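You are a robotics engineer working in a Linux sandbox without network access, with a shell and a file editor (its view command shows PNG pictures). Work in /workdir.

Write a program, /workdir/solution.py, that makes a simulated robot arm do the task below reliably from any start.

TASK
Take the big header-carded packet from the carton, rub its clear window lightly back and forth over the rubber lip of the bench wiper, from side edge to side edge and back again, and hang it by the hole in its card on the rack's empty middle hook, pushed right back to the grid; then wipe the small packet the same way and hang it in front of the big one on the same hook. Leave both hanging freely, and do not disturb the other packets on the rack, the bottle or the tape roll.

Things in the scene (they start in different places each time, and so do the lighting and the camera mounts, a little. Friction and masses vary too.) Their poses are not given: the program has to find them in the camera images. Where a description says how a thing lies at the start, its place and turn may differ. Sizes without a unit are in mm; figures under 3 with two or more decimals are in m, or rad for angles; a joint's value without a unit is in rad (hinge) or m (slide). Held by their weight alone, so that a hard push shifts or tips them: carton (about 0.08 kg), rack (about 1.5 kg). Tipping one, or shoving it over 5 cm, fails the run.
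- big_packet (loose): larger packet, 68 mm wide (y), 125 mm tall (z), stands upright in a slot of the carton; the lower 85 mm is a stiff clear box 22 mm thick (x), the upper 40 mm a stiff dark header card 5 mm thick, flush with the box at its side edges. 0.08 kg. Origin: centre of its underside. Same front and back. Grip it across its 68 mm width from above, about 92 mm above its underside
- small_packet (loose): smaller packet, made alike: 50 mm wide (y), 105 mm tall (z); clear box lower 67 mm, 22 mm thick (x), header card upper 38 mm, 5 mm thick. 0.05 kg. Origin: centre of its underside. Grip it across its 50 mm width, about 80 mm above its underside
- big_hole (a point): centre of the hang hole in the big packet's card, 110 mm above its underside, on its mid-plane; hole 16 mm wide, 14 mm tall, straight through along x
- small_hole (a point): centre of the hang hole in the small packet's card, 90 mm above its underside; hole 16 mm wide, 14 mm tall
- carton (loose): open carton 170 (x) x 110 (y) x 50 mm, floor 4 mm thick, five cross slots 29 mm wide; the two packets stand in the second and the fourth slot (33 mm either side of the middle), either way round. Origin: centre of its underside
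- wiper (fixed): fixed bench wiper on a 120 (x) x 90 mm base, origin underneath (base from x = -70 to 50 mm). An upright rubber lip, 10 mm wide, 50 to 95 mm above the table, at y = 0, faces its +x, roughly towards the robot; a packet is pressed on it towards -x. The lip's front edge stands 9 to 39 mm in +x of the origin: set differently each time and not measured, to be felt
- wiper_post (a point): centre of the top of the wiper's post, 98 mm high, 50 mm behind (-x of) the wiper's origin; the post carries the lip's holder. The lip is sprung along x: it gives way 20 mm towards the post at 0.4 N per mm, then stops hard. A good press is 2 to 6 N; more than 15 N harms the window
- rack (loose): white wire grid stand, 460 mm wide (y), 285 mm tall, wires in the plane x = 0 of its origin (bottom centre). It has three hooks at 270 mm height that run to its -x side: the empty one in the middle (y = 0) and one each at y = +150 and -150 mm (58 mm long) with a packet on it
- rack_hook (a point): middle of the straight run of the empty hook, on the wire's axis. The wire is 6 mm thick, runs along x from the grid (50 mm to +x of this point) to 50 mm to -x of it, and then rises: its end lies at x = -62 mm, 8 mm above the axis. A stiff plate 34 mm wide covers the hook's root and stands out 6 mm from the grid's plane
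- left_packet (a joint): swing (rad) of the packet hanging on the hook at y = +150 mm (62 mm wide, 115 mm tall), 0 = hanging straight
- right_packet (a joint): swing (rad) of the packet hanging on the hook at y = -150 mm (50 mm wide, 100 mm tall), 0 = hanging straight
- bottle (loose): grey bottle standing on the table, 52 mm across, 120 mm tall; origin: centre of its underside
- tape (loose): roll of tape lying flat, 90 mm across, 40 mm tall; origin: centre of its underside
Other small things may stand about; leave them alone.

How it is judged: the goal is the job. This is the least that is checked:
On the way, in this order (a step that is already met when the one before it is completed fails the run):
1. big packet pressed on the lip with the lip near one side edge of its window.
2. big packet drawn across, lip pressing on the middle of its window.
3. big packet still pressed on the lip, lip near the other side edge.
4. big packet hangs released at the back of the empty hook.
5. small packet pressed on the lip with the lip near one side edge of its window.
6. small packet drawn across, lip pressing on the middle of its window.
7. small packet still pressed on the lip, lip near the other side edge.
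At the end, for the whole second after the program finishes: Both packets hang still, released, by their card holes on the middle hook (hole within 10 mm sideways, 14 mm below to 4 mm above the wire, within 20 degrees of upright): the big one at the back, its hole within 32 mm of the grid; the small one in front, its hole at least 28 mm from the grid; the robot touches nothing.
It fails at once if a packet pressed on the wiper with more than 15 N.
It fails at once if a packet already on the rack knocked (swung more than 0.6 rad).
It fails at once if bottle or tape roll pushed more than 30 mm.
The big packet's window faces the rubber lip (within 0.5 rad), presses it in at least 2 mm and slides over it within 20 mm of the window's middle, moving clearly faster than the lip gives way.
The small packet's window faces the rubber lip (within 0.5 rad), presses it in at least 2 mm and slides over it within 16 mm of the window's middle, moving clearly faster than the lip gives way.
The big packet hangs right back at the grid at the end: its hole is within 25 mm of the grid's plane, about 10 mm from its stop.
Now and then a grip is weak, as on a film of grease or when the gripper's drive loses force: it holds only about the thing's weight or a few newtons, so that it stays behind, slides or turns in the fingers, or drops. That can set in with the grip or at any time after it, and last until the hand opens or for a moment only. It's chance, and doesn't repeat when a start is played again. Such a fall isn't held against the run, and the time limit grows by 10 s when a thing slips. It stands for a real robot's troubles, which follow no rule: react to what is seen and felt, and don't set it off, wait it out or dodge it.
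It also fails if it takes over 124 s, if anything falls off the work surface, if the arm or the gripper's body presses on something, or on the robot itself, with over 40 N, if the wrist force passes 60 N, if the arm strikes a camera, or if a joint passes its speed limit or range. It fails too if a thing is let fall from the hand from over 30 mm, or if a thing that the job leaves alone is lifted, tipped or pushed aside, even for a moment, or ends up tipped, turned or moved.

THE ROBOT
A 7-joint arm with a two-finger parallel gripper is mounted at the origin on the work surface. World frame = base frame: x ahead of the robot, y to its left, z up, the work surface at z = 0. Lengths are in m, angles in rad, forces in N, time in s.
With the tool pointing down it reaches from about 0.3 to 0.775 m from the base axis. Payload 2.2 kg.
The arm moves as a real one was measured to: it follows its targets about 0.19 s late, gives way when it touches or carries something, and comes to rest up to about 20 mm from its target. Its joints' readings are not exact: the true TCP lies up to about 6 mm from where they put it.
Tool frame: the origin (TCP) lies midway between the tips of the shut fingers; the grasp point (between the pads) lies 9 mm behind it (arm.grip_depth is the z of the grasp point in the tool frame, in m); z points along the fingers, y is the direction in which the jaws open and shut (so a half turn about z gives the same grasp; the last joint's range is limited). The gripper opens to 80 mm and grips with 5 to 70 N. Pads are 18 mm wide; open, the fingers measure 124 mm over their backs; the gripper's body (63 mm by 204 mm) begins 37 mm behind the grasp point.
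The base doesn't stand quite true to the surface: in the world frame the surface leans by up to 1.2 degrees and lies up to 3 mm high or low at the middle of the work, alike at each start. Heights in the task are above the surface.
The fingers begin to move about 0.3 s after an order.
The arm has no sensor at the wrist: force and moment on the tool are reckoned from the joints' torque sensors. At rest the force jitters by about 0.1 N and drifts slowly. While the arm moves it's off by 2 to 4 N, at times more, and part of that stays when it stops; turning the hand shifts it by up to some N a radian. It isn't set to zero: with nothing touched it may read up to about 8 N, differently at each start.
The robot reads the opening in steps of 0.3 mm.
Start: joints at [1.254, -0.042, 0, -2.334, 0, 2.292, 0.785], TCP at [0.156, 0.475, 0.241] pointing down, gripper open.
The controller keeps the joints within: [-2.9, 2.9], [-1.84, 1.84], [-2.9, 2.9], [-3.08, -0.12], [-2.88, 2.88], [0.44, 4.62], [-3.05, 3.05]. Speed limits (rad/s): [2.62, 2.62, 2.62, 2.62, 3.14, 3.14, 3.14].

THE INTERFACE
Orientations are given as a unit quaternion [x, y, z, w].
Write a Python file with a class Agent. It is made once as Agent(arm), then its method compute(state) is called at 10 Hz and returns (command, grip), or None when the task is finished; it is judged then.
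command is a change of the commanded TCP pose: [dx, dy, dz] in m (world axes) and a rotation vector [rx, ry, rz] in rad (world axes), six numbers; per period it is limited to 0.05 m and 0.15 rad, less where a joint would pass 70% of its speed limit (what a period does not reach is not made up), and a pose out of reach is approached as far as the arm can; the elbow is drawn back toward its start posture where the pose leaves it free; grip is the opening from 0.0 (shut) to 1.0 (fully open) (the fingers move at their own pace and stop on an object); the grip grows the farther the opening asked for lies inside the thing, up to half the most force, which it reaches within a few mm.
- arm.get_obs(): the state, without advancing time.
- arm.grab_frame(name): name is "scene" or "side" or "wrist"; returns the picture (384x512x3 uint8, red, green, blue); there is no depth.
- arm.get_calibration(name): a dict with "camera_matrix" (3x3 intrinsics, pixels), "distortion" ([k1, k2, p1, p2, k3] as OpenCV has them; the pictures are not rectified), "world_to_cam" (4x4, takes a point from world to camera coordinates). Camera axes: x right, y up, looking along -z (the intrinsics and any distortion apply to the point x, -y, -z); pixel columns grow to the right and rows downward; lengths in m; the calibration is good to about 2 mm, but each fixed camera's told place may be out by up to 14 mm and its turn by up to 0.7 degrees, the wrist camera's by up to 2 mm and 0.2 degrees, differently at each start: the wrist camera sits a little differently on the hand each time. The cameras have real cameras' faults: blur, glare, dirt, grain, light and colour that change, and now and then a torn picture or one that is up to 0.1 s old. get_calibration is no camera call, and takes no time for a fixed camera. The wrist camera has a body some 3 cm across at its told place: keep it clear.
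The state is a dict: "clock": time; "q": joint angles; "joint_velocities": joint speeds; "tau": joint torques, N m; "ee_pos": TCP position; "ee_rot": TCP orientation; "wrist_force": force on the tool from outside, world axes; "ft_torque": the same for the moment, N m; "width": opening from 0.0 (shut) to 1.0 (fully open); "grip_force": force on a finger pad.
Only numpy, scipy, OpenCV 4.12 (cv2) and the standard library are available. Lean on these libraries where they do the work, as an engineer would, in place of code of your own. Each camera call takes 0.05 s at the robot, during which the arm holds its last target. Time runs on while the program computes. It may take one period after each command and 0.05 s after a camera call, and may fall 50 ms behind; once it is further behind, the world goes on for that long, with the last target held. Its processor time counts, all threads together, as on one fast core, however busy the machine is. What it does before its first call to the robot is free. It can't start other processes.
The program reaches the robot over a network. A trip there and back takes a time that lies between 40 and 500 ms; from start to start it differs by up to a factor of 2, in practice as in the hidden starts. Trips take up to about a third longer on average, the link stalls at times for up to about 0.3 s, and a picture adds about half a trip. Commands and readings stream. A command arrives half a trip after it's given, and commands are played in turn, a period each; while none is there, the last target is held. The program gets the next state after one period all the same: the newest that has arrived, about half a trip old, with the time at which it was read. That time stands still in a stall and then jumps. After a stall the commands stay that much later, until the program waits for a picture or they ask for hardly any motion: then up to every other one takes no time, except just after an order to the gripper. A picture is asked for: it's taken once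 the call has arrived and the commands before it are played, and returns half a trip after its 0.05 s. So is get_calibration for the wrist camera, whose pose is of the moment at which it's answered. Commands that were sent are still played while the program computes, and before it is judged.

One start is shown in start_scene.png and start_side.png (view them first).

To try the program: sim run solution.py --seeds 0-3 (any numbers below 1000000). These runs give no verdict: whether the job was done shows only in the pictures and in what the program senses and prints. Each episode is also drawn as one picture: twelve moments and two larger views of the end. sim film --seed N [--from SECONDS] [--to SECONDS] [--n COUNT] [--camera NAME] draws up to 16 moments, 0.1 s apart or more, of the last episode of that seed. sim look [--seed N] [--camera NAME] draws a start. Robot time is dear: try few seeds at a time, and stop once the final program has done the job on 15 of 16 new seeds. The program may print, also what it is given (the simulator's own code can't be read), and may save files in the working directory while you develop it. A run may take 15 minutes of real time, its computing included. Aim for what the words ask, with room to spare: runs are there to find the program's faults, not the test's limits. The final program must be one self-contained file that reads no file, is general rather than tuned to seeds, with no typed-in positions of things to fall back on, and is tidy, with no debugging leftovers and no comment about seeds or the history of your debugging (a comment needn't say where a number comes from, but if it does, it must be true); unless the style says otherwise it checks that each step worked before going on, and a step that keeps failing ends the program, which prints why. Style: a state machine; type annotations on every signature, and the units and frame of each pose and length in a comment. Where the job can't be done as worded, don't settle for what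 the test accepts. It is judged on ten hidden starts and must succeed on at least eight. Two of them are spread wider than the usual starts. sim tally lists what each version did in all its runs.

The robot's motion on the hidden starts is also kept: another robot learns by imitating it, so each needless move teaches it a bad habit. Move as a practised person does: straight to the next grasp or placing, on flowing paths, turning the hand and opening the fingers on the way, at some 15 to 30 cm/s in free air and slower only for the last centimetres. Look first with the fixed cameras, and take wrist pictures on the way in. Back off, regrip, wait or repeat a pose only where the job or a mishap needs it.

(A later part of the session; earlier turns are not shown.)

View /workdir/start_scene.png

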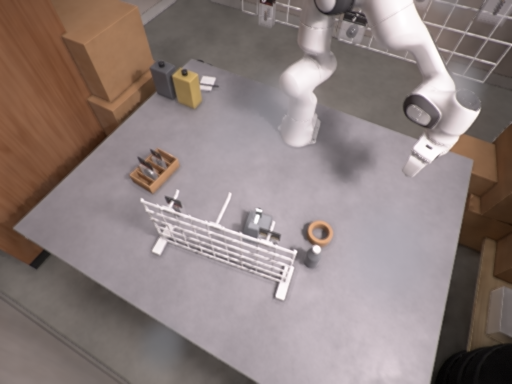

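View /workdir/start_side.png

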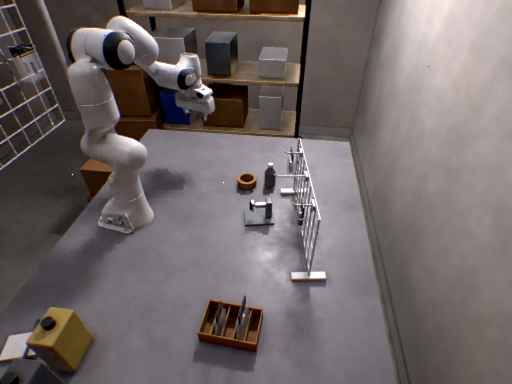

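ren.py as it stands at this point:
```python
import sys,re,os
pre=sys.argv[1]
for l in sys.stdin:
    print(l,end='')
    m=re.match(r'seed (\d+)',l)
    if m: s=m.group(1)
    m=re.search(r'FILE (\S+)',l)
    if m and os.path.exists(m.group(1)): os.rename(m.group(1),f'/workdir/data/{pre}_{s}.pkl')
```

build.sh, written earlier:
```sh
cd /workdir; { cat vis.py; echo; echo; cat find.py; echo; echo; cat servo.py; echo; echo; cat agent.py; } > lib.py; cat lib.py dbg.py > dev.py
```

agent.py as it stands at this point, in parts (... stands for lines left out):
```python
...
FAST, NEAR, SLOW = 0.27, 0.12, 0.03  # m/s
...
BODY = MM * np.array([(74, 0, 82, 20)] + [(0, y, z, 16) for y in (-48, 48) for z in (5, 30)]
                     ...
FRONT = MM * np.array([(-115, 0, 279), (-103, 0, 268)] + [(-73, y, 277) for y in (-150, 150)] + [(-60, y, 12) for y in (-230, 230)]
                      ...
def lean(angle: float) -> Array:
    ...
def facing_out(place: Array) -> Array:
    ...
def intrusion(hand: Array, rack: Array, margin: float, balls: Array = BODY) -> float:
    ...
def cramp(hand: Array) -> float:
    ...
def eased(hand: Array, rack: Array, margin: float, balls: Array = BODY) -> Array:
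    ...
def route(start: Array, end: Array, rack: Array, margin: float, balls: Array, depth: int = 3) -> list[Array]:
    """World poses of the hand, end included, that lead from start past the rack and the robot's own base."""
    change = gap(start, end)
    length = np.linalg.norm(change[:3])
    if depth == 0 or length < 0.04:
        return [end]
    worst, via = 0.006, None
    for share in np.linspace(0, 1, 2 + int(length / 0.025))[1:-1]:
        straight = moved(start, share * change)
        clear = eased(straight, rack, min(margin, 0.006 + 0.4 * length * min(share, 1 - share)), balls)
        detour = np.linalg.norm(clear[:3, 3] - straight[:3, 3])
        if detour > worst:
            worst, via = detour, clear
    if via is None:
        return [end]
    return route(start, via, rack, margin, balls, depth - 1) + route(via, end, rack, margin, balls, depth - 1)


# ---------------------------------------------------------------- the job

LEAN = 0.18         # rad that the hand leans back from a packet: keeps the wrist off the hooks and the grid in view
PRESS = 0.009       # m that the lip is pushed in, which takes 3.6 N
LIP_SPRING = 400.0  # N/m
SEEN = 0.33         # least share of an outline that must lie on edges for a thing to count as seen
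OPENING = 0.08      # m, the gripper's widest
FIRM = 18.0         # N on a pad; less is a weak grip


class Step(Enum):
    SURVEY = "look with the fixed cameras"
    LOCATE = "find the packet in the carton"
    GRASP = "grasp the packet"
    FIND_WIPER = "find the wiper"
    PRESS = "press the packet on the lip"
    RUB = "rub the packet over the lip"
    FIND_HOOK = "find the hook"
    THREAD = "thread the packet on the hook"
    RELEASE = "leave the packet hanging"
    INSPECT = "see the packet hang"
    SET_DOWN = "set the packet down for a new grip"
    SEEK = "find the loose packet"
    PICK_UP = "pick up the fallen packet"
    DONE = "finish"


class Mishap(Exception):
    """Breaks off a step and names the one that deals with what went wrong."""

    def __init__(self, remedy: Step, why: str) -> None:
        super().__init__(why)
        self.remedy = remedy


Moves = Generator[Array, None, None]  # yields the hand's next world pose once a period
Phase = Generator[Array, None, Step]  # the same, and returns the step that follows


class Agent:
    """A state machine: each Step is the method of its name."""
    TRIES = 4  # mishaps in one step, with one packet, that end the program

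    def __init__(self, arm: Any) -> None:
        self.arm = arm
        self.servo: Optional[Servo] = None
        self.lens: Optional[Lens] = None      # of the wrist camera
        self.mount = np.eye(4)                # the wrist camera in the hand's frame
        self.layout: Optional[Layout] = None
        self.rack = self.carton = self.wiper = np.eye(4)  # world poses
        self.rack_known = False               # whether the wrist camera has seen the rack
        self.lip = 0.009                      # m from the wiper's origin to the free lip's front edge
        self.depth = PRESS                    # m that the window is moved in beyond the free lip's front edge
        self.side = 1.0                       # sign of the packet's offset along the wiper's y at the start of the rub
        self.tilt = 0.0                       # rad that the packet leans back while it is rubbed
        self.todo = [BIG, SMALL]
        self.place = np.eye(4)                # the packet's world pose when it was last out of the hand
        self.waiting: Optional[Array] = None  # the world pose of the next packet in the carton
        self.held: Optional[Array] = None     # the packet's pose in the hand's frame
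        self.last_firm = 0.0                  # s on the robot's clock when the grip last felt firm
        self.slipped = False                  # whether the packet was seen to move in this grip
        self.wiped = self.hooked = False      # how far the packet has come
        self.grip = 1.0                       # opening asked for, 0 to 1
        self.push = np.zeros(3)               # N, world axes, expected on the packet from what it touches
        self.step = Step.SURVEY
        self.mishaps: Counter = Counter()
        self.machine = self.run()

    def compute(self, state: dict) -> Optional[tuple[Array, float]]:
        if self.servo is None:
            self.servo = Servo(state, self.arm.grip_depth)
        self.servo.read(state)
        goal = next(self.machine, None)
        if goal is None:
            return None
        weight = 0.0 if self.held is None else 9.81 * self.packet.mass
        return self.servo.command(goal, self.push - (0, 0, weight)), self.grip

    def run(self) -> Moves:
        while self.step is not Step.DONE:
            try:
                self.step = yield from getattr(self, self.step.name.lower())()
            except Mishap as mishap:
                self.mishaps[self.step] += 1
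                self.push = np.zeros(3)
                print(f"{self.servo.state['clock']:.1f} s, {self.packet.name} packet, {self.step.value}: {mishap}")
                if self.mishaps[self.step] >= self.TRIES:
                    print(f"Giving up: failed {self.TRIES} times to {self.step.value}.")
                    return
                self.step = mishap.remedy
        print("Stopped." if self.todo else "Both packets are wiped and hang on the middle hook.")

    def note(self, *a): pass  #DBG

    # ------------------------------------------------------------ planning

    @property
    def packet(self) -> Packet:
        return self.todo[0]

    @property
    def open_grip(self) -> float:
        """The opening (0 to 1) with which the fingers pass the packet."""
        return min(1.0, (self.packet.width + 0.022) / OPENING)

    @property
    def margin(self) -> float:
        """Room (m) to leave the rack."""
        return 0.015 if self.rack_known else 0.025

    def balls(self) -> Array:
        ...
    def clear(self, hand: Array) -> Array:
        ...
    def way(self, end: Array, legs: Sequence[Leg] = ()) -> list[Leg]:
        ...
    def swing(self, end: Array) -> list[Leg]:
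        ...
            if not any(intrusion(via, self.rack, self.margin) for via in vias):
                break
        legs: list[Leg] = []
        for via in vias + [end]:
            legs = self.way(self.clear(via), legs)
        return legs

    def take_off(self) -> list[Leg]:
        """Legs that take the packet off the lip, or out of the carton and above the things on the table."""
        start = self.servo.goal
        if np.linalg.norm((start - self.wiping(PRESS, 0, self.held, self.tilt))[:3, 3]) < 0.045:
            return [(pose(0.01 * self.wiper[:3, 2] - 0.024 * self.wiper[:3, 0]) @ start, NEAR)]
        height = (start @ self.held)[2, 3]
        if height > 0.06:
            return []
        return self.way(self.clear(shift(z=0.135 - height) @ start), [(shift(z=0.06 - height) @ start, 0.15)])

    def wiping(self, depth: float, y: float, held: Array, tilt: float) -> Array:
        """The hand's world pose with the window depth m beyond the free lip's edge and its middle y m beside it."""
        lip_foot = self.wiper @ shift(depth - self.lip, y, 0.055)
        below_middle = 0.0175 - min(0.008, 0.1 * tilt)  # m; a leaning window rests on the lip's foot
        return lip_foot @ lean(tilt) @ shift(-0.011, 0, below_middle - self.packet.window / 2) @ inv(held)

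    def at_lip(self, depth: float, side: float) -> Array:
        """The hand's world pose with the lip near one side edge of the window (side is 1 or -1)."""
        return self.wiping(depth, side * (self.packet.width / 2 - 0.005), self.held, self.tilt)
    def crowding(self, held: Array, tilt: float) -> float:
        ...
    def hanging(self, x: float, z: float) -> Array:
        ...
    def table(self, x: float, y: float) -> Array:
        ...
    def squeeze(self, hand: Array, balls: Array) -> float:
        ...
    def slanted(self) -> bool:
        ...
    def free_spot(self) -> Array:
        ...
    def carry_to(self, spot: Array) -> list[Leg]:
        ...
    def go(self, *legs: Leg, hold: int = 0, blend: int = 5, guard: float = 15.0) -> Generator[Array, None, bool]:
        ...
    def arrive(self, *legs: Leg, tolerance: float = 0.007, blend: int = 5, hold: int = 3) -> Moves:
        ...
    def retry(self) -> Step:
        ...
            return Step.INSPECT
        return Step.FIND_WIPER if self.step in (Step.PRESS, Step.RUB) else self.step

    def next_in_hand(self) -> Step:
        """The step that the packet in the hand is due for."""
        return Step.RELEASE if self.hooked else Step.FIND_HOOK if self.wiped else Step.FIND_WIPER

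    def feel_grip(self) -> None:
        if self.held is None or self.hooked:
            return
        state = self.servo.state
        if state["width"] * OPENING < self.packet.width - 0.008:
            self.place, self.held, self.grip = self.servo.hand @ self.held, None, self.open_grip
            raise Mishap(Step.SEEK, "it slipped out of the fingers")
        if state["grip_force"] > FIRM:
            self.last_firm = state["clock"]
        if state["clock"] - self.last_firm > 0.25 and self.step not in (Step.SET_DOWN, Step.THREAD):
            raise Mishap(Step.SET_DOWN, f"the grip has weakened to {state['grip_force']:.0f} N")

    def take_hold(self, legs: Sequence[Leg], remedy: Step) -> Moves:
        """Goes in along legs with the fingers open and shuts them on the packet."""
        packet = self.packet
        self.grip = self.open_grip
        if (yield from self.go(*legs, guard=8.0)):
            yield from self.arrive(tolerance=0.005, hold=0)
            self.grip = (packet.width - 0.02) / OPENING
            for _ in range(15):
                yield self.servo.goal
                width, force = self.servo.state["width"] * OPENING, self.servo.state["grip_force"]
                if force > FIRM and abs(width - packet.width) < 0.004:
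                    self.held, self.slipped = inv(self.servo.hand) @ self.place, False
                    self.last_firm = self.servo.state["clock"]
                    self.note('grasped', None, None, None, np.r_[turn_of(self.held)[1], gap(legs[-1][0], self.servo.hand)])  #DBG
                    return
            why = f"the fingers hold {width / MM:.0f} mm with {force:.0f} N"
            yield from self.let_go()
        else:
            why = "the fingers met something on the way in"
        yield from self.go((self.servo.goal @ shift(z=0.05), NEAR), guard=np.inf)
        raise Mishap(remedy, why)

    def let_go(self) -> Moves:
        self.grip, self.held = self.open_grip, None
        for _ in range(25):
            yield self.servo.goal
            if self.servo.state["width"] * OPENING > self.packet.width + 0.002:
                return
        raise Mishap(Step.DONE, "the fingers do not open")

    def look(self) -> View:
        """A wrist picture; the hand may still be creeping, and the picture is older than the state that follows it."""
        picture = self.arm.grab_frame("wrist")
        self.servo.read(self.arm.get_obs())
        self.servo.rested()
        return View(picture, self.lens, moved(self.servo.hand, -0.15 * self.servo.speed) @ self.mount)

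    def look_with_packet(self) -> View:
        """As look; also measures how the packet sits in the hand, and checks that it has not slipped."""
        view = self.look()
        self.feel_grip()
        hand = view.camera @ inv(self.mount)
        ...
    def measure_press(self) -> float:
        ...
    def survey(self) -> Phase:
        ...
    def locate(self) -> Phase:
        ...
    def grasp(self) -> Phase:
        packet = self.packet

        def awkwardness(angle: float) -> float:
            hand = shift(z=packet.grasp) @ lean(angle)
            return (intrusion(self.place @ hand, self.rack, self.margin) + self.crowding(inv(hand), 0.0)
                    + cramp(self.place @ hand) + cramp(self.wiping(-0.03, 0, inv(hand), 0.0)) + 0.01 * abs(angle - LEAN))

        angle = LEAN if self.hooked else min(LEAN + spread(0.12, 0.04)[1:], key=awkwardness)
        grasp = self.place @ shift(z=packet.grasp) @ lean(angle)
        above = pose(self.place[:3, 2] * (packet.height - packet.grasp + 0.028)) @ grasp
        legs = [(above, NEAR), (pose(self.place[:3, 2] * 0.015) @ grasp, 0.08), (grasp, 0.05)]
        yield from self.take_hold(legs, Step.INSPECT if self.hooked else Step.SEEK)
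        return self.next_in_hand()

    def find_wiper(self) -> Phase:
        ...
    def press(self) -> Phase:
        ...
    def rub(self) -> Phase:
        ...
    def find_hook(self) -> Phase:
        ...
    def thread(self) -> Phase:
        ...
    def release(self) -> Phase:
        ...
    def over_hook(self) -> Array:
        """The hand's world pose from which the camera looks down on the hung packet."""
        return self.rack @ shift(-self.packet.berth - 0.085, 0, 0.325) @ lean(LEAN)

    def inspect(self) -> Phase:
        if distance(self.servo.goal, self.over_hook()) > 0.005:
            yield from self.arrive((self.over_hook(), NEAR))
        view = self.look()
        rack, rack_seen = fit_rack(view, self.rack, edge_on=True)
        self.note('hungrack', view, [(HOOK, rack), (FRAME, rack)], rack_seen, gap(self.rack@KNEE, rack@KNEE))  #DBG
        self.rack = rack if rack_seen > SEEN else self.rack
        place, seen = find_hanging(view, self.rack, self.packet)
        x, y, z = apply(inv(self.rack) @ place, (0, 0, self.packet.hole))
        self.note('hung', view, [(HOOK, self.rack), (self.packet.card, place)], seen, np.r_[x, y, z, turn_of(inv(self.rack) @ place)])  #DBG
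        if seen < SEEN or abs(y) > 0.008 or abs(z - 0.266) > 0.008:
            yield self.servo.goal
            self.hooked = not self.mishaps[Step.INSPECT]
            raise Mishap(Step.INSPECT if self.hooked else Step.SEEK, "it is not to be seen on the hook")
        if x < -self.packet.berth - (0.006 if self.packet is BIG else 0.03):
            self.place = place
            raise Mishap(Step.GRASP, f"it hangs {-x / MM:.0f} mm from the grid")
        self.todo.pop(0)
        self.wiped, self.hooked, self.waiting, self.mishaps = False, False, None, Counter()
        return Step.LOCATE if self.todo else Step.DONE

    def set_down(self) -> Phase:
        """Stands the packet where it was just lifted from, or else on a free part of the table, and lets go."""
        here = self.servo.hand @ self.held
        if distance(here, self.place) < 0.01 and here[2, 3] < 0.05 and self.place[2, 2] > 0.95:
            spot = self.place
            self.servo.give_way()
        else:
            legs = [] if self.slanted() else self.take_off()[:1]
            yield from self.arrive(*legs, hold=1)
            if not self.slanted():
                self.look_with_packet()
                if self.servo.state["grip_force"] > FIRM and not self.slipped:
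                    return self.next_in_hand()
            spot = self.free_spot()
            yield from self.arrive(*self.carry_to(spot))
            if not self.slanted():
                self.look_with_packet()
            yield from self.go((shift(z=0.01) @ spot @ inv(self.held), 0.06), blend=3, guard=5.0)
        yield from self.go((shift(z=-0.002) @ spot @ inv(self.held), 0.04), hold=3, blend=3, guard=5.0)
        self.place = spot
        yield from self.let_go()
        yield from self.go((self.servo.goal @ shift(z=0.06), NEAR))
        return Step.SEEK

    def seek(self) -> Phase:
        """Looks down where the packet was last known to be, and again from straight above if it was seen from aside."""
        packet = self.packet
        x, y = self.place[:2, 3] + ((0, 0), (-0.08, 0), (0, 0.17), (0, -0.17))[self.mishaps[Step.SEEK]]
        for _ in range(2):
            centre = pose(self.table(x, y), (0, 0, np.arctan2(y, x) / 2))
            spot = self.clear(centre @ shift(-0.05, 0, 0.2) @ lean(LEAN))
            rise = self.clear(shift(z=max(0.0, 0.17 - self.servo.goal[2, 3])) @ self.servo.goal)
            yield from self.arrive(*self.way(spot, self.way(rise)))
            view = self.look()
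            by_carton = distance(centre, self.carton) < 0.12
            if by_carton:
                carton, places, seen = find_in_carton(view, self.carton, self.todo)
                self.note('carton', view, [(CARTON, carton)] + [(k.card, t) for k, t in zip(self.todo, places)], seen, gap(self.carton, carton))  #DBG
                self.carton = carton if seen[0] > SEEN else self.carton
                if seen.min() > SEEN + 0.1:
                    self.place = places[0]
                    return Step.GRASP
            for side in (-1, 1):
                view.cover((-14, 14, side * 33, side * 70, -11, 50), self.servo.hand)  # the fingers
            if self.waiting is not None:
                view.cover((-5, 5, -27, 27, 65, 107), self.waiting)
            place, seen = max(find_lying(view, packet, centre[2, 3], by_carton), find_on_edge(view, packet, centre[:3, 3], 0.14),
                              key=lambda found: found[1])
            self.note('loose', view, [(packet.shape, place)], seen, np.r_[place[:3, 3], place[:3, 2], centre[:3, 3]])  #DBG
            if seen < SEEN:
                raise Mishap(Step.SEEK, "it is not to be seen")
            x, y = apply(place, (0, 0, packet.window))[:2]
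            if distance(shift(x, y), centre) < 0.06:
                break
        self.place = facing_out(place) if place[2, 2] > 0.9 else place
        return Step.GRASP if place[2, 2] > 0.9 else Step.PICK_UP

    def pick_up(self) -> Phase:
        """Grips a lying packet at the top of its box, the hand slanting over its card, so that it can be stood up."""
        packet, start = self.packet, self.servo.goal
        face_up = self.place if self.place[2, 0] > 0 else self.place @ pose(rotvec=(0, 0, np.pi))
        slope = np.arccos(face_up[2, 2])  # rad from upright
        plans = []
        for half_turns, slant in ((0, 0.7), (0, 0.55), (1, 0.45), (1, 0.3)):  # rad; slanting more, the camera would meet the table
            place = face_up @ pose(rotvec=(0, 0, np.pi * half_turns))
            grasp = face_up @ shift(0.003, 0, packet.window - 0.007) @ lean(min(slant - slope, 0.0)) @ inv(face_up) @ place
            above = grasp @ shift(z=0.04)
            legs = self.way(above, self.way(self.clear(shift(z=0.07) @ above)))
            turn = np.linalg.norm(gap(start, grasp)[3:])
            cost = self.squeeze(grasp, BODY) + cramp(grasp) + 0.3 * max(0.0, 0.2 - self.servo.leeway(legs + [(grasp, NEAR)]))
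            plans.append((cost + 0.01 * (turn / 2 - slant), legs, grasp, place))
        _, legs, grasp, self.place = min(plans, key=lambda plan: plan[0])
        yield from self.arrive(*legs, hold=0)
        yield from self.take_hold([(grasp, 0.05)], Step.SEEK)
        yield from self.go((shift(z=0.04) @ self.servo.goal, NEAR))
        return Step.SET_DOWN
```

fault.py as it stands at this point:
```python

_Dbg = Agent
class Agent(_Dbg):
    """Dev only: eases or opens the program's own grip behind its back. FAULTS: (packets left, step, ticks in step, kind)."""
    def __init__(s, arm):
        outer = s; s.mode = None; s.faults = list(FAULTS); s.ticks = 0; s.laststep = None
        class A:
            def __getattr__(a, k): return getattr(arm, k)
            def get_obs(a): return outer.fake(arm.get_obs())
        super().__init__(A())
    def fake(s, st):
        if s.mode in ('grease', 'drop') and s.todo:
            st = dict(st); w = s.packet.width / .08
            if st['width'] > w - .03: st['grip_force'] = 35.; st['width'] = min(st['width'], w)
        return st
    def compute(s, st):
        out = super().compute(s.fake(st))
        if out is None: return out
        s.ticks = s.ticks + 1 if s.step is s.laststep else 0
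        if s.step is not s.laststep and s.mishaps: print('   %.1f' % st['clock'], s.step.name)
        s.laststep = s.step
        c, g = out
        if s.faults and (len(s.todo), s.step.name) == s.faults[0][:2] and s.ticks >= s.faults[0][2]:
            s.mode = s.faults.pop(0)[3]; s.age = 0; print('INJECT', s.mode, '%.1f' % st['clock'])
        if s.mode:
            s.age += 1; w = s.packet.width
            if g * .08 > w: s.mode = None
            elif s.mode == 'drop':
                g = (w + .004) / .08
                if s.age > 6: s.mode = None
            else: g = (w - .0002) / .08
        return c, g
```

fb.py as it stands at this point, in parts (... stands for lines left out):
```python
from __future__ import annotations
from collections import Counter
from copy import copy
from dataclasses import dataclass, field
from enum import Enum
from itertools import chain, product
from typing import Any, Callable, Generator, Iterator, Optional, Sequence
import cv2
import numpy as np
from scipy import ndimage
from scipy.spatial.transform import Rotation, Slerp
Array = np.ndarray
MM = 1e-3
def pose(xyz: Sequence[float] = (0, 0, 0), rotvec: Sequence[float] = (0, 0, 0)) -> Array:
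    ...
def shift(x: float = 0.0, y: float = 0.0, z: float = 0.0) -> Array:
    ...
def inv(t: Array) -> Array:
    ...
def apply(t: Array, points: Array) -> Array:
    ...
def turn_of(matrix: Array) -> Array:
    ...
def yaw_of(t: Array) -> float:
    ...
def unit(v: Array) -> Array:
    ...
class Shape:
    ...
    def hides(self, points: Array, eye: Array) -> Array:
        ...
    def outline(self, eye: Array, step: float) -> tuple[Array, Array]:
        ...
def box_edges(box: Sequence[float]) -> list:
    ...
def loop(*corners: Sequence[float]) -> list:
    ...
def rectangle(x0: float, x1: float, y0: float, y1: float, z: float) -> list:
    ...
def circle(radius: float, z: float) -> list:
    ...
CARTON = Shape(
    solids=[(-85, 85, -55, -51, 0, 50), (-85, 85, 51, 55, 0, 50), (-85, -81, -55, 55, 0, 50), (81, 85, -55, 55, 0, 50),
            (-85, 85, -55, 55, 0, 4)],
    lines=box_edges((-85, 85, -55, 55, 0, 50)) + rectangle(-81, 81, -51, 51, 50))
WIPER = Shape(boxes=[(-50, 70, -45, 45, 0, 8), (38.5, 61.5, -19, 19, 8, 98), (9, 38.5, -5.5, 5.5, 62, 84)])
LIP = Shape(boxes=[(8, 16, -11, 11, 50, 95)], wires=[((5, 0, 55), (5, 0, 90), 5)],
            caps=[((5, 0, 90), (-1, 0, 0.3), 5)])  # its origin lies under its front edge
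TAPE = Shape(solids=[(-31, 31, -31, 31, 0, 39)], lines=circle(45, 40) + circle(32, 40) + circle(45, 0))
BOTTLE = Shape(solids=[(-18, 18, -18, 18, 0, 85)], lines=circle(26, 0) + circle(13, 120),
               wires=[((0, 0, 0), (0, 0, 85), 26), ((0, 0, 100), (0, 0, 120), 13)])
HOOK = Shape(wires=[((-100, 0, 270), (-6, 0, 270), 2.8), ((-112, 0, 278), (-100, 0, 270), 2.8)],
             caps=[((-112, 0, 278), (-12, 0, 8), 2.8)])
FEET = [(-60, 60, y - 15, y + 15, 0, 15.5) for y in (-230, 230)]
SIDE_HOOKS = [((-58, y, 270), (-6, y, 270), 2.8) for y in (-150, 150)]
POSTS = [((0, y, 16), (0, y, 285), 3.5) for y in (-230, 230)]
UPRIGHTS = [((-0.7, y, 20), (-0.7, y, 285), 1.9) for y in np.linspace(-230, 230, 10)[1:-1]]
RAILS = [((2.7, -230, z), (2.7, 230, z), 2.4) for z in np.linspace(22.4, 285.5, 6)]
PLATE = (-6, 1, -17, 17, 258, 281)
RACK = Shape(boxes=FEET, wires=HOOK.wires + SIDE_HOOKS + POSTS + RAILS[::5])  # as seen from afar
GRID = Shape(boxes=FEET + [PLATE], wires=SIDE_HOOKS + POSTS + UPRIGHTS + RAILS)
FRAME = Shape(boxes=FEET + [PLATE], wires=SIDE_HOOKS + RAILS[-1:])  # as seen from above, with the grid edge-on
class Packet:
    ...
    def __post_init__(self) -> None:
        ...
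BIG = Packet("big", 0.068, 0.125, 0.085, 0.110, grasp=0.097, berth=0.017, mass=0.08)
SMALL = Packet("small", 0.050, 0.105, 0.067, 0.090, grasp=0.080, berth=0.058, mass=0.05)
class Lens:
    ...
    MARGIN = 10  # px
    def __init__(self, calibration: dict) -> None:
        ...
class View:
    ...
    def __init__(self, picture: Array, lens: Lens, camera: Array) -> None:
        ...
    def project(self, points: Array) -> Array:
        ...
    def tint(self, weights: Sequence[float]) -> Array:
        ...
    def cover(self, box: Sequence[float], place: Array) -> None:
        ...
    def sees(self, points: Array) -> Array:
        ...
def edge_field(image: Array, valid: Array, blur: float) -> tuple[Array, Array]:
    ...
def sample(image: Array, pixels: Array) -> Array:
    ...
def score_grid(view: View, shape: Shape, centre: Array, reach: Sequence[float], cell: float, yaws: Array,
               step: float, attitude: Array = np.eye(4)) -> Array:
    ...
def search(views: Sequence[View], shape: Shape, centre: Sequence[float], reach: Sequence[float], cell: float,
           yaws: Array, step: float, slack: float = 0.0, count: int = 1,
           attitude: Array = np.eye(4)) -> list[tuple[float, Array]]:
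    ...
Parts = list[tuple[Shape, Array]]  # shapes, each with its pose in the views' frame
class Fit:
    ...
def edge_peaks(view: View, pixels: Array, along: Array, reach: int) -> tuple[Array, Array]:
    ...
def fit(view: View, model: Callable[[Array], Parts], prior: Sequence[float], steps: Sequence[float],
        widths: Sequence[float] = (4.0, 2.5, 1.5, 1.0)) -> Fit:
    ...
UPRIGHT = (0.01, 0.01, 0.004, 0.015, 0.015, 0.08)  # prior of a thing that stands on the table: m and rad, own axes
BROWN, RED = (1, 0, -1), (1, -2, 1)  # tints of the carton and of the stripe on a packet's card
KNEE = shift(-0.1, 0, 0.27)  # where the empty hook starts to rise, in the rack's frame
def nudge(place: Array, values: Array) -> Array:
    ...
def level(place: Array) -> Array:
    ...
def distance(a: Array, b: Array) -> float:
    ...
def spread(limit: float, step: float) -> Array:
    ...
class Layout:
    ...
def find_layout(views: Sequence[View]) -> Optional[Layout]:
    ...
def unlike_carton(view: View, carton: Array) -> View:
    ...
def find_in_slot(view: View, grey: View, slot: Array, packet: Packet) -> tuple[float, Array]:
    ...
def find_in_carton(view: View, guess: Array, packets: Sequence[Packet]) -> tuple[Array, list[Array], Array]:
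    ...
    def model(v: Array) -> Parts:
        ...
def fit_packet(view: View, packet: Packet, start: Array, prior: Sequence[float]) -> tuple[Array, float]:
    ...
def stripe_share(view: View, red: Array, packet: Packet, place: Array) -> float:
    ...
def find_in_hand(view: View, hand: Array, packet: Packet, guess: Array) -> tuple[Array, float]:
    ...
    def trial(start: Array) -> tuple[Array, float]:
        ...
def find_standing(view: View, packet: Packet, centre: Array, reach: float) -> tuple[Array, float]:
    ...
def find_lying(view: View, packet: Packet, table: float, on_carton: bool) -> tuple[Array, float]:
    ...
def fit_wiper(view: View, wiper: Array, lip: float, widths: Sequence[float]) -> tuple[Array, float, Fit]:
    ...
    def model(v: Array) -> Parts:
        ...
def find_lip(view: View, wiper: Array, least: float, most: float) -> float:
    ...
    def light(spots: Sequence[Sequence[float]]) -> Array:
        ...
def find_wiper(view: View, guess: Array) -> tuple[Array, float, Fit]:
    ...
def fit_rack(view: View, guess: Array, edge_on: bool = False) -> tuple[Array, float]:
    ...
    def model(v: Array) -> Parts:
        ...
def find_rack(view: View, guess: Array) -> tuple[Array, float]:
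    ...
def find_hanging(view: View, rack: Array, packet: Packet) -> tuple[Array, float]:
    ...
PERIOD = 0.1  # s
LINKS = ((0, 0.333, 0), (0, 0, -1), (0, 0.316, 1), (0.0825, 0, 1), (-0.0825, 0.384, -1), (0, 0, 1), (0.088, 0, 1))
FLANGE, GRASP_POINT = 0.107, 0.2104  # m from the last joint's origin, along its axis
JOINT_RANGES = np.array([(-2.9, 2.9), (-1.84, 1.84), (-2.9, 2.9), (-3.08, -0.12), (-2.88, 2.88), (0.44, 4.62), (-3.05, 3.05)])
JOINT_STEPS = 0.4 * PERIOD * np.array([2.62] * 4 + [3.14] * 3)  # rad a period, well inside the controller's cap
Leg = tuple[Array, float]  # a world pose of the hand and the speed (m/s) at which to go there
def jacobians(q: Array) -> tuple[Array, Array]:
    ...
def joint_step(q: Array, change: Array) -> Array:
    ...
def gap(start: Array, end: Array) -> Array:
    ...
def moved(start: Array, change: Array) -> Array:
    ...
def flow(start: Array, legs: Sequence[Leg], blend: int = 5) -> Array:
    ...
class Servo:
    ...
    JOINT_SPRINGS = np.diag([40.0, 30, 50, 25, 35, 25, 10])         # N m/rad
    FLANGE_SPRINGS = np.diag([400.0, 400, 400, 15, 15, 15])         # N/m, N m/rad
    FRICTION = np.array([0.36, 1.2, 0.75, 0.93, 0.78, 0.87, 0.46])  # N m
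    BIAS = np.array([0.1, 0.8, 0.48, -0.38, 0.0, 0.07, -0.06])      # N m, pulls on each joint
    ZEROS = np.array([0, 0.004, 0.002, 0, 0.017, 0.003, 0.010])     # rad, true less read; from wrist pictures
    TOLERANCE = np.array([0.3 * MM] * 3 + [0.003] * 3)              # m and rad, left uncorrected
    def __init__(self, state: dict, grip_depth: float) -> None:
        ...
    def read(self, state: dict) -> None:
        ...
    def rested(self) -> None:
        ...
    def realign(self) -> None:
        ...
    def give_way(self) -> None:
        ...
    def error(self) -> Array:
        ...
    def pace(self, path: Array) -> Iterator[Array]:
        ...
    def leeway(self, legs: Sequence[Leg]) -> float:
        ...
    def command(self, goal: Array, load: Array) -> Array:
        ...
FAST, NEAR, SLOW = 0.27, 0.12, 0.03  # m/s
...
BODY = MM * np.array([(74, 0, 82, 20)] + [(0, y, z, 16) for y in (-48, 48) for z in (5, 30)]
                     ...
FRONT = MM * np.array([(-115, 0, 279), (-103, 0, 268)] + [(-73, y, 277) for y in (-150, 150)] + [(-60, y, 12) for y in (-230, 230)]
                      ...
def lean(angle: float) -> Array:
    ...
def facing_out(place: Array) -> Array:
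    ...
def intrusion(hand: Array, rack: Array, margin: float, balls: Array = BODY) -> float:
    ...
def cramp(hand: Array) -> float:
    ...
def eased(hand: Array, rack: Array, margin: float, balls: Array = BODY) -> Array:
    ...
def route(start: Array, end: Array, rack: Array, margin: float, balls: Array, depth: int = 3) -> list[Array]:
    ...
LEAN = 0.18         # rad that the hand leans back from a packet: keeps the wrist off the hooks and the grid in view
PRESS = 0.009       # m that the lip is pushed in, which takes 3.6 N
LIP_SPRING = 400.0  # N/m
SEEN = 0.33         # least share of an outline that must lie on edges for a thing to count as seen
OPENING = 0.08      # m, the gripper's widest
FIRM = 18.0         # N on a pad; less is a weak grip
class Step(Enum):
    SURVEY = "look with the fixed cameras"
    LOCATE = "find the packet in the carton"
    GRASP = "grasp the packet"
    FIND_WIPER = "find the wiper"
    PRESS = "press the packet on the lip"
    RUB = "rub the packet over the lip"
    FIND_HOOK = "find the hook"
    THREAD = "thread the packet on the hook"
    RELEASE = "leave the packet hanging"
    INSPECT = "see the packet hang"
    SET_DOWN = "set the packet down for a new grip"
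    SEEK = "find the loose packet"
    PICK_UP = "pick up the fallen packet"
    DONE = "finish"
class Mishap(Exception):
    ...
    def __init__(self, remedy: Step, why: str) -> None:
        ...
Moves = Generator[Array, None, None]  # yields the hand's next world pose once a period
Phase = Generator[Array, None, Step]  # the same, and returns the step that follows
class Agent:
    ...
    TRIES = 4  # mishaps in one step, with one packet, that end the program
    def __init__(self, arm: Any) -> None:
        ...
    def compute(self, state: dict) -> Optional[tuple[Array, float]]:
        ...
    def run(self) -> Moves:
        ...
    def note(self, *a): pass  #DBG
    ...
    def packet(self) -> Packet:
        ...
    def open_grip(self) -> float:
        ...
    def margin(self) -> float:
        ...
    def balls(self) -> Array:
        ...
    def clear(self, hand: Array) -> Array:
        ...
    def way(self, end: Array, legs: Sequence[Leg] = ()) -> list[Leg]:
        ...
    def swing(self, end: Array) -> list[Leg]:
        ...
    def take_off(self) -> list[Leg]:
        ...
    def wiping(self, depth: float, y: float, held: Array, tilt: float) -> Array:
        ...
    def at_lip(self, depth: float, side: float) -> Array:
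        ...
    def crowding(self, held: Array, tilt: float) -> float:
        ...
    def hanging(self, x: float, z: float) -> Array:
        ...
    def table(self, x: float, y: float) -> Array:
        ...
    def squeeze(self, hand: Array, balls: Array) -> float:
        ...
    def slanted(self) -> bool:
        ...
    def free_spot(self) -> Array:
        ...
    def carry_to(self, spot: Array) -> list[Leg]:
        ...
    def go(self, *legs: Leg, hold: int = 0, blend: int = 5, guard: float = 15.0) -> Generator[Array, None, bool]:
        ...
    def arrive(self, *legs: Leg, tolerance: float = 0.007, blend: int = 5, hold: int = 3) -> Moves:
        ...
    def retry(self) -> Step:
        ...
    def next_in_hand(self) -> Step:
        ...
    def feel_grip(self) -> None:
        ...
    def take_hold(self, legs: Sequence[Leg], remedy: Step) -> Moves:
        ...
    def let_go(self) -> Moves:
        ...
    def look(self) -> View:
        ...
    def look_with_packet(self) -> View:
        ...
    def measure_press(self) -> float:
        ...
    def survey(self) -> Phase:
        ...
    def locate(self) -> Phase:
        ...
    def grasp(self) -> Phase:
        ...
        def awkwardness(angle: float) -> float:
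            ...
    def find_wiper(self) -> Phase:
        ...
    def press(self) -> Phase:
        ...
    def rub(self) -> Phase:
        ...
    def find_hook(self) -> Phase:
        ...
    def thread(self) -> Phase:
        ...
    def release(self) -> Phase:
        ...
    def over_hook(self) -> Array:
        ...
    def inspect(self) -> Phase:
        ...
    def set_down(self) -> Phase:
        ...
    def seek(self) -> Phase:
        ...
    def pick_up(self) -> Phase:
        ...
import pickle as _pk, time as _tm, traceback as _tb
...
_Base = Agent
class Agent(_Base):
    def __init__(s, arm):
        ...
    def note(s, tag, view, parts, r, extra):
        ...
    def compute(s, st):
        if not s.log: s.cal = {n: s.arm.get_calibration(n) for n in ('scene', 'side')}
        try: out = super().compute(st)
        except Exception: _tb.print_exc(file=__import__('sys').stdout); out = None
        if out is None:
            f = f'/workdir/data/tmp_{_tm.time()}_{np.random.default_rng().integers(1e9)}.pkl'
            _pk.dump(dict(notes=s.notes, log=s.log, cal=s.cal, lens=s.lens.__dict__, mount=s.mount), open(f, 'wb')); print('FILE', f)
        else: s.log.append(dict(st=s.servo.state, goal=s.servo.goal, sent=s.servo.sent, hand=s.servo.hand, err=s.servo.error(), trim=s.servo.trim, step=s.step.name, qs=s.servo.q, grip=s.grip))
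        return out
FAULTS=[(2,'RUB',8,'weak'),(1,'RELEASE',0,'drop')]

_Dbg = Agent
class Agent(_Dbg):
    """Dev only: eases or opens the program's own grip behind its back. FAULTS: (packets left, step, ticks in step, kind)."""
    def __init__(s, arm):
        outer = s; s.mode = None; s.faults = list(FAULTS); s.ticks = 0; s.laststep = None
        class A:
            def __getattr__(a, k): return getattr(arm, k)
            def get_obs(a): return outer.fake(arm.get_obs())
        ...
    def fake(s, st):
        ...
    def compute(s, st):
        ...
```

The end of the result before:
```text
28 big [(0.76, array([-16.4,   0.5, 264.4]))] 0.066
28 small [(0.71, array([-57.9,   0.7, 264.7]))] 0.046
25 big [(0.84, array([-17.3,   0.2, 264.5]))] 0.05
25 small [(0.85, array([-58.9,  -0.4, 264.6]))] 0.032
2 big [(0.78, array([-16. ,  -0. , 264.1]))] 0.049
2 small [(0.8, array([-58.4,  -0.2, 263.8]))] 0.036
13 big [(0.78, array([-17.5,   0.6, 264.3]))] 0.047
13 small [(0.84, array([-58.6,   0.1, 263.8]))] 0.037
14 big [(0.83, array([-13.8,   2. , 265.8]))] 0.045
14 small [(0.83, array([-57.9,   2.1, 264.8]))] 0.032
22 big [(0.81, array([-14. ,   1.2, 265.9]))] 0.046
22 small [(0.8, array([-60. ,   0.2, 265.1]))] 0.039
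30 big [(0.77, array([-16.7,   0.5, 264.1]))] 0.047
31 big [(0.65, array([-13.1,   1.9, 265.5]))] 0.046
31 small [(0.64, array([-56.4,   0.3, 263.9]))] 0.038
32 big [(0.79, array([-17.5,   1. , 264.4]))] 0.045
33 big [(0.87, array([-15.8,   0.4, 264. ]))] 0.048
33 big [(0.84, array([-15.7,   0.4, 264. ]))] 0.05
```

```bash
cd /workdir && python3 - <<'E'
def rep(a,b,n=1):
    global s
    assert s.count(a)>=1,a
    s=s.replace(a,b) if n==0 else s.replace(a,b,n)
def cut(a,b,new):
    global s
    i=s.index(a); j=s.index(b,i) if b else len(s)
    s=s[:i]+new+s[j:]
s=open('agent.py').read()
cut('    def take_off(self)','    def wiping(','''    def take_off(self) -> list[Leg]:
        """Legs that take the packet off the lip or out of the carton, and up above the things on the table."""
        start, legs = self.servo.goal, []
        height = (start @ self.held)[2, 3]
        if height > 0.125:
            return legs
        if height > 0.012 and distance(start, self.wiper @ shift(-self.lip)) < 0.06:
            start = pose(-0.024 * self.wiper[:3, 0]) @ start
            legs = [(shift(z=0.01) @ start, NEAR)]
        elif height < 0.055:
            legs = [(shift(z=0.06 - height) @ start, 0.15)]
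        return self.way(self.clear(shift(z=0.135 - height) @ start), legs)

''')
cut('''    @property
    def open_grip''','''    @property
    def margin''','')
rep('''        self.place = np.eye(4)                # the packet's world pose when it was last out of the hand
''','''        self.place = np.eye(4)                # the packet's world pose; while it is held, above where it would fall
''')
rep('''        self.last_firm = 0.0 ''','''        self.span = BIG.width                 # m of packet between the pads
        self.last_firm = 0.0 ''')
rep('''        self.slipped = False                  # whether the packet was seen to move in this grip
''','''        self.askew = False                    # whether the packet sits so that it must be gripped anew
''')
rep('self.slipped','self.askew',0)
cut('    def feel_grip(self)','    def look(self)','''    def feel_grip(self) -> None:
        if self.held is None or self.hooked:
            return
        state = self.servo.state
        closed = self.span - state["width"] * OPENING  # m that the fingers have gone beyond the packet's sides
        if closed < 0.003:
            self.place = pose(0.3 * self.servo.speed[:3]) @ self.servo.hand @ self.held
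        if closed > 0.008:
            self.held = None
            raise Mishap(Step.SEEK, "it slipped out of the fingers")
        if state["grip_force"] > FIRM:
            self.last_firm = state["clock"]
        if state["clock"] - self.last_firm > 0.25 and self.step not in (Step.SET_DOWN, Step.THREAD):
            raise Mishap(Step.SET_DOWN, f"the grip has weakened to {state['grip_force']:.0f} N")

    def open_fingers(self) -> None:
        self.grip, self.held = min(1.0, (self.span + 0.022) / OPENING), None

    def take_hold(self, legs: Sequence[Leg], span: float, remedy: Step) -> Moves:
        """Goes in along legs with the fingers open and shuts them on the packet, which is span m across there."""
        self.span = span
        self.open_fingers()
        if (yield from self.go(*legs, guard=8.0)):
            yield from self.arrive(tolerance=0.005, hold=0)
            self.grip = (span - 0.02) / OPENING
            for _ in range(15):
                yield self.servo.goal
                width, force = self.servo.state["width"] * OPENING, self.servo.state["grip_force"]
                if force > FIRM and abs(width - span) < 0.004:
                    self.held, self.askew = inv(self.servo.hand) @ self.place, False
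                    self.last_firm = self.servo.state["clock"]
                    self.note('grasped', None, None, None, np.r_[turn_of(self.held)[1], gap(legs[-1][0], self.servo.hand)])  #DBG
                    return
            why = f"the fingers hold {width / MM:.0f} mm with {force:.0f} N"
            yield from self.let_go()
        else:
            why = "the fingers met something on the way in"
        yield from self.go((self.servo.goal @ shift(z=0.05), NEAR), guard=np.inf)
        raise Mishap(remedy, why)

    def let_go(self) -> Moves:
        self.open_fingers()
        for _ in range(25):
            yield self.servo.goal
            if self.servo.state["width"] * OPENING > self.span + 0.002:
                return
        raise Mishap(Step.DONE, "the fingers do not open")

''')
rep("self.take_hold(legs, Step.INSPECT","self.take_hold(legs, packet.width, Step.INSPECT")
rep('''        return self.rack @ shift(-self.packet.berth - 0.085, 0, 0.325) @ lean(LEAN)''','''        back = 0.085 + 0.02 * min(self.mishaps[Step.INSPECT], 1)  # m; another viewpoint gets round glare
        return self.rack @ shift(-self.packet.berth - back, 0, 0.325) @ lean(LEAN)''')
rep('''            yield self.servo.goal
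            self.hooked = not self.mishaps[Step.INSPECT]''','''            self.hooked = not self.mishaps[Step.INSPECT]''')
cut('    def set_down(self)',None,'''    def set_down(self) -> Phase:
        """Stops and looks; unless the packet is held well, stands it on a free part of the table and lets go."""
        if not self.slanted():
            yield from self.arrive(*self.take_off()[:1], hold=1)
            self.look_with_packet()
            if self.servo.state["grip_force"] > FIRM and not self.askew:
                return self.next_in_hand()
        spot = self.free_spot()
        yield from self.arrive(*self.carry_to(spot))
        if not self.slanted():
            self.look_with_packet()
        standing = spot @ inv(self.held)
        yield from self.go((shift(z=0.01) @ standing, 0.06), (shift(z=-0.002) @ standing, 0.03), hold=3, blend=3, guard=5.0)
        self.place = spot
        yield from self.let_go()
        yield from self.go((self.servo.goal @ shift(z=0.06), NEAR))
        return Step.SEEK

    def seek(self) -> Phase:
        """Looks down where the packet should be and round about, and again from straight above if it is seen from aside."""
        self.grip = 1.0
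        for spot in self.place[:2, 3] + ((0, 0), (-0.1, 0), (0, 0.17), (0, -0.17)):
            place = yield from self.look_down(*spot)
            if place is not None:
                middle = apply(place, (0, 0, self.packet.window))[:2]
                if np.linalg.norm(middle - spot) > 0.06:
                    place = yield from self.look_down(*middle)
            if place is not None:
                self.place = facing_out(place) if place[2, 2] > 0.9 else place
                return Step.GRASP if place[2, 2] > 0.9 else Step.PICK_UP
        raise Mishap(Step.DONE, "it is not to be seen")

    def look_down(self, x: float, y: float) -> Generator[Array, None, Optional[Array]]:
        """Looks for the loose packet round a point of the table (m, world frame); returns its world pose if it is seen."""
        centre = pose(self.table(x, y), (0, 0, np.arctan2(y, x) / 2))
        rise = self.clear(shift(z=max(0.0, 0.17 - self.servo.goal[2, 3])) @ self.servo.goal)
        yield from self.arrive(*self.way(self.clear(centre @ shift(-0.05, 0, 0.2) @ lean(LEAN)), self.way(rise)))
        view = self.look()
        by_carton = distance(centre, self.carton) < 0.12
        if by_carton:
            carton, places, seen = find_in_carton(view, self.carton, self.todo)
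            self.note('carton', view, [(CARTON, carton)] + [(k.card, t) for k, t in zip(self.todo, places)], seen, gap(self.carton, carton))  #DBG
            self.carton = carton if seen[0] > SEEN else self.carton
            if seen.min() > SEEN + 0.1:
                return places[0]
        for side in (-1, 1):
            view.cover((-14, 14, side * 33, side * 70, -11, 50), self.servo.hand)  # the fingers
        view.cover((-20, 20, -20, 20, 0, 110), self.layout.bottle)
        if self.waiting is not None:
            view.cover((-5, 5, -27, 27, 65, 107), self.waiting)
        place, seen = max(find_lying(view, self.packet, centre[2, 3], by_carton), find_on_edge(view, self.packet, centre[:3, 3], 0.14),
                          key=lambda found: found[1])
        self.note('loose', view, [(self.packet.shape, place)], seen, np.r_[place[:3, 3], place[:3, 2], centre[:3, 3]])  #DBG
        return place if seen > SEEN + 0.08 else None

    def pick_up(self) -> Phase:
        """Grips a lying packet at the top of its box, the hand slanting over its card, so that it can be stood up."""
        packet, start = self.packet, self.servo.goal
        quarters = [pose(rotvec=(0, 0, k * np.pi / 2)) for k in range(4)]
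        up = max(range(4), key=lambda k: (self.place @ quarters[k])[2, 0])
        on_side, lying = up % 2, self.place @ quarters[up]  # lying has its x axis up
        span, rise, steepest = (0.022, packet.width / 2 - 0.008, 0.55) if on_side else (packet.width, 0.003, 0.7)  # m, m, rad
        slope = np.arccos(lying[2, 2])  # rad from upright
        plans = []
        for turn, slant in ((0, steepest), (0, 0.55), (2, 0.45), (2, 0.3)):  # rad; slanting more, the camera would meet the table
            grasp = lying @ shift(rise, 0, packet.window - 0.007) @ lean(min(slant - slope, 0.0)) @ quarters[turn]
            above = grasp @ shift(z=0.04)
            legs = self.way(above, self.way(self.clear(shift(z=0.07) @ above)))
            cost = self.squeeze(grasp, BODY) + cramp(grasp) + 0.3 * max(0.0, 0.2 - self.servo.leeway(legs + [(grasp, NEAR)]))
            cost += 0.01 * (np.linalg.norm(gap(start, grasp)[3:]) / 2 - slant)
            plans.append((cost, legs, grasp, lying @ quarters[turn + on_side]))
        _, legs, grasp, self.place = min(plans, key=lambda plan: plan[0])
        yield from self.arrive(*legs, hold=0)
        yield from self.take_hold([(grasp, 0.05)], span, Step.SEEK)
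        self.askew = True
        yield from self.go((shift(z=0.04) @ self.servo.goal, NEAR))
        return Step.SET_DOWN
''')
open('agent.py','w').write(s)
s=open('fault.py').read()
rep("s.mode = s.faults.pop(0)[3];","s.mode = s.faults.pop(0)[3]; s.w0 = st['width'] * .08;")
rep("else: g = (w - .0002) / .08","else: g = (s.w0 + .0002) / .08")
rep("w = s.packet.width\n            if g","w = s.span\n            if g")
open('fault.py','w').write(s)
E
sh build.sh; . ./mk.sh; python3 - <<'E'
import pickle
d=pickle.load(open('/workdir/data/r_32.pkl','rb'))
print([(round(l['st']['clock'],1),round(l['st']['width']*80,1),round(l['st']['grip_force'],1)) for l in d['log'] if 50.8<l['st']['clock']<52 or 22<l['st']['clock']<22.2])
E
mk fa.py "[(2,'FIND_WIPER',0,'drop'),(1,'FIND_WIPER',12,'drop')]"
mk fb.py "[(2,'RUB',8,'weak'),(1,'RELEASE',0,'drop')]"
(sim run fa.py --seeds 32 | python3 ren.py r | grep -v -e FILE -e printed -e drawn) ; (sim run fb.py --seeds 33 | python3 ren.py r | grep -v -e FILE -e printed -e drawn)
```

```text
[(22.0, 67.1, 35.0), (22.1, 67.1, 35.0), (50.9, 49.1, 35.0), (51.0, 49.1, 35.0), (51.1, 49.1, 35.0), (51.2, 49.1, 35.0), (51.3, 49.7, 6.3), (51.4, 49.7, 0.1), (51.5, 49.7, 0.0), (51.6, 49.7, 0.0), (51.7, 49.7, 0.0), (51.8, 49.7, 0.0), (51.9, 49.7, 0.0)]
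seed 32: stopped at 62.16 s: the arm or the gripper's body pressed on something with over 40 N (gripper body/arm wrist3 on bottle_c3) (62.16 s, 2.73 s of it while the program computed)
  peaks (forces smoothed over 0.04 s; joint_speed as a share of its limit): {'wrist_N': 42.2, 'joint_speed': 0.38}
    INJECT drop 9.4
    10.3 s, big packet, find the wiper: the grip has weakened to 0 N
       10.3 SET_DOWN
    10.9 s, big packet, set the packet down for a new grip: it slipped out of the fingers
       10.9 SEEK
       12.0 GRASP
       15.5 FIND_WIPER
       18.1 PRESS
       20.7 RUB
       24.6 FIND_HOOK
       28.6 THREAD
       31.8 RELEASE
    INJECT drop 44.3
    45.2 s, small packet, find the wiper: the grip has weakened to 0 N
       45.2 SET_DOWN
    46.0 s, small packet, set the packet down for a new grip: it slipped out of the fingers
       45.6 SEEK
       53.3 PICK_UP
    58.6 s, small packet, pick up the fallen packet: the hand stays 13 mm from where it should be
    59.4 s, small packet, pick up the fallen packet: the hand met something on the way
1 run
seed 33: ran (76.22 s, 2.05 s of it while the program computed)
  peaks (forces smoothed over 0.04 s; joint_speed as a share of its limit): {'wrist_N': 5.01, 'joint_speed': 0.49}
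    INJECT weak 15.6
    16.6 s, big packet, rub the packet over the lip: the grip has weakened to 6 N
       16.6 SET_DOWN
       24.1 SEEK
       25.4 GRASP
       28.8 FIND_WIPER
       30.9 PRESS
       33.5 RUB
       37.3 FIND_HOOK
       41.4 THREAD
       44.4 RELEASE
    INJECT drop 69.8
    Both packets are wiped and hang on the middle hook.
1 run
```

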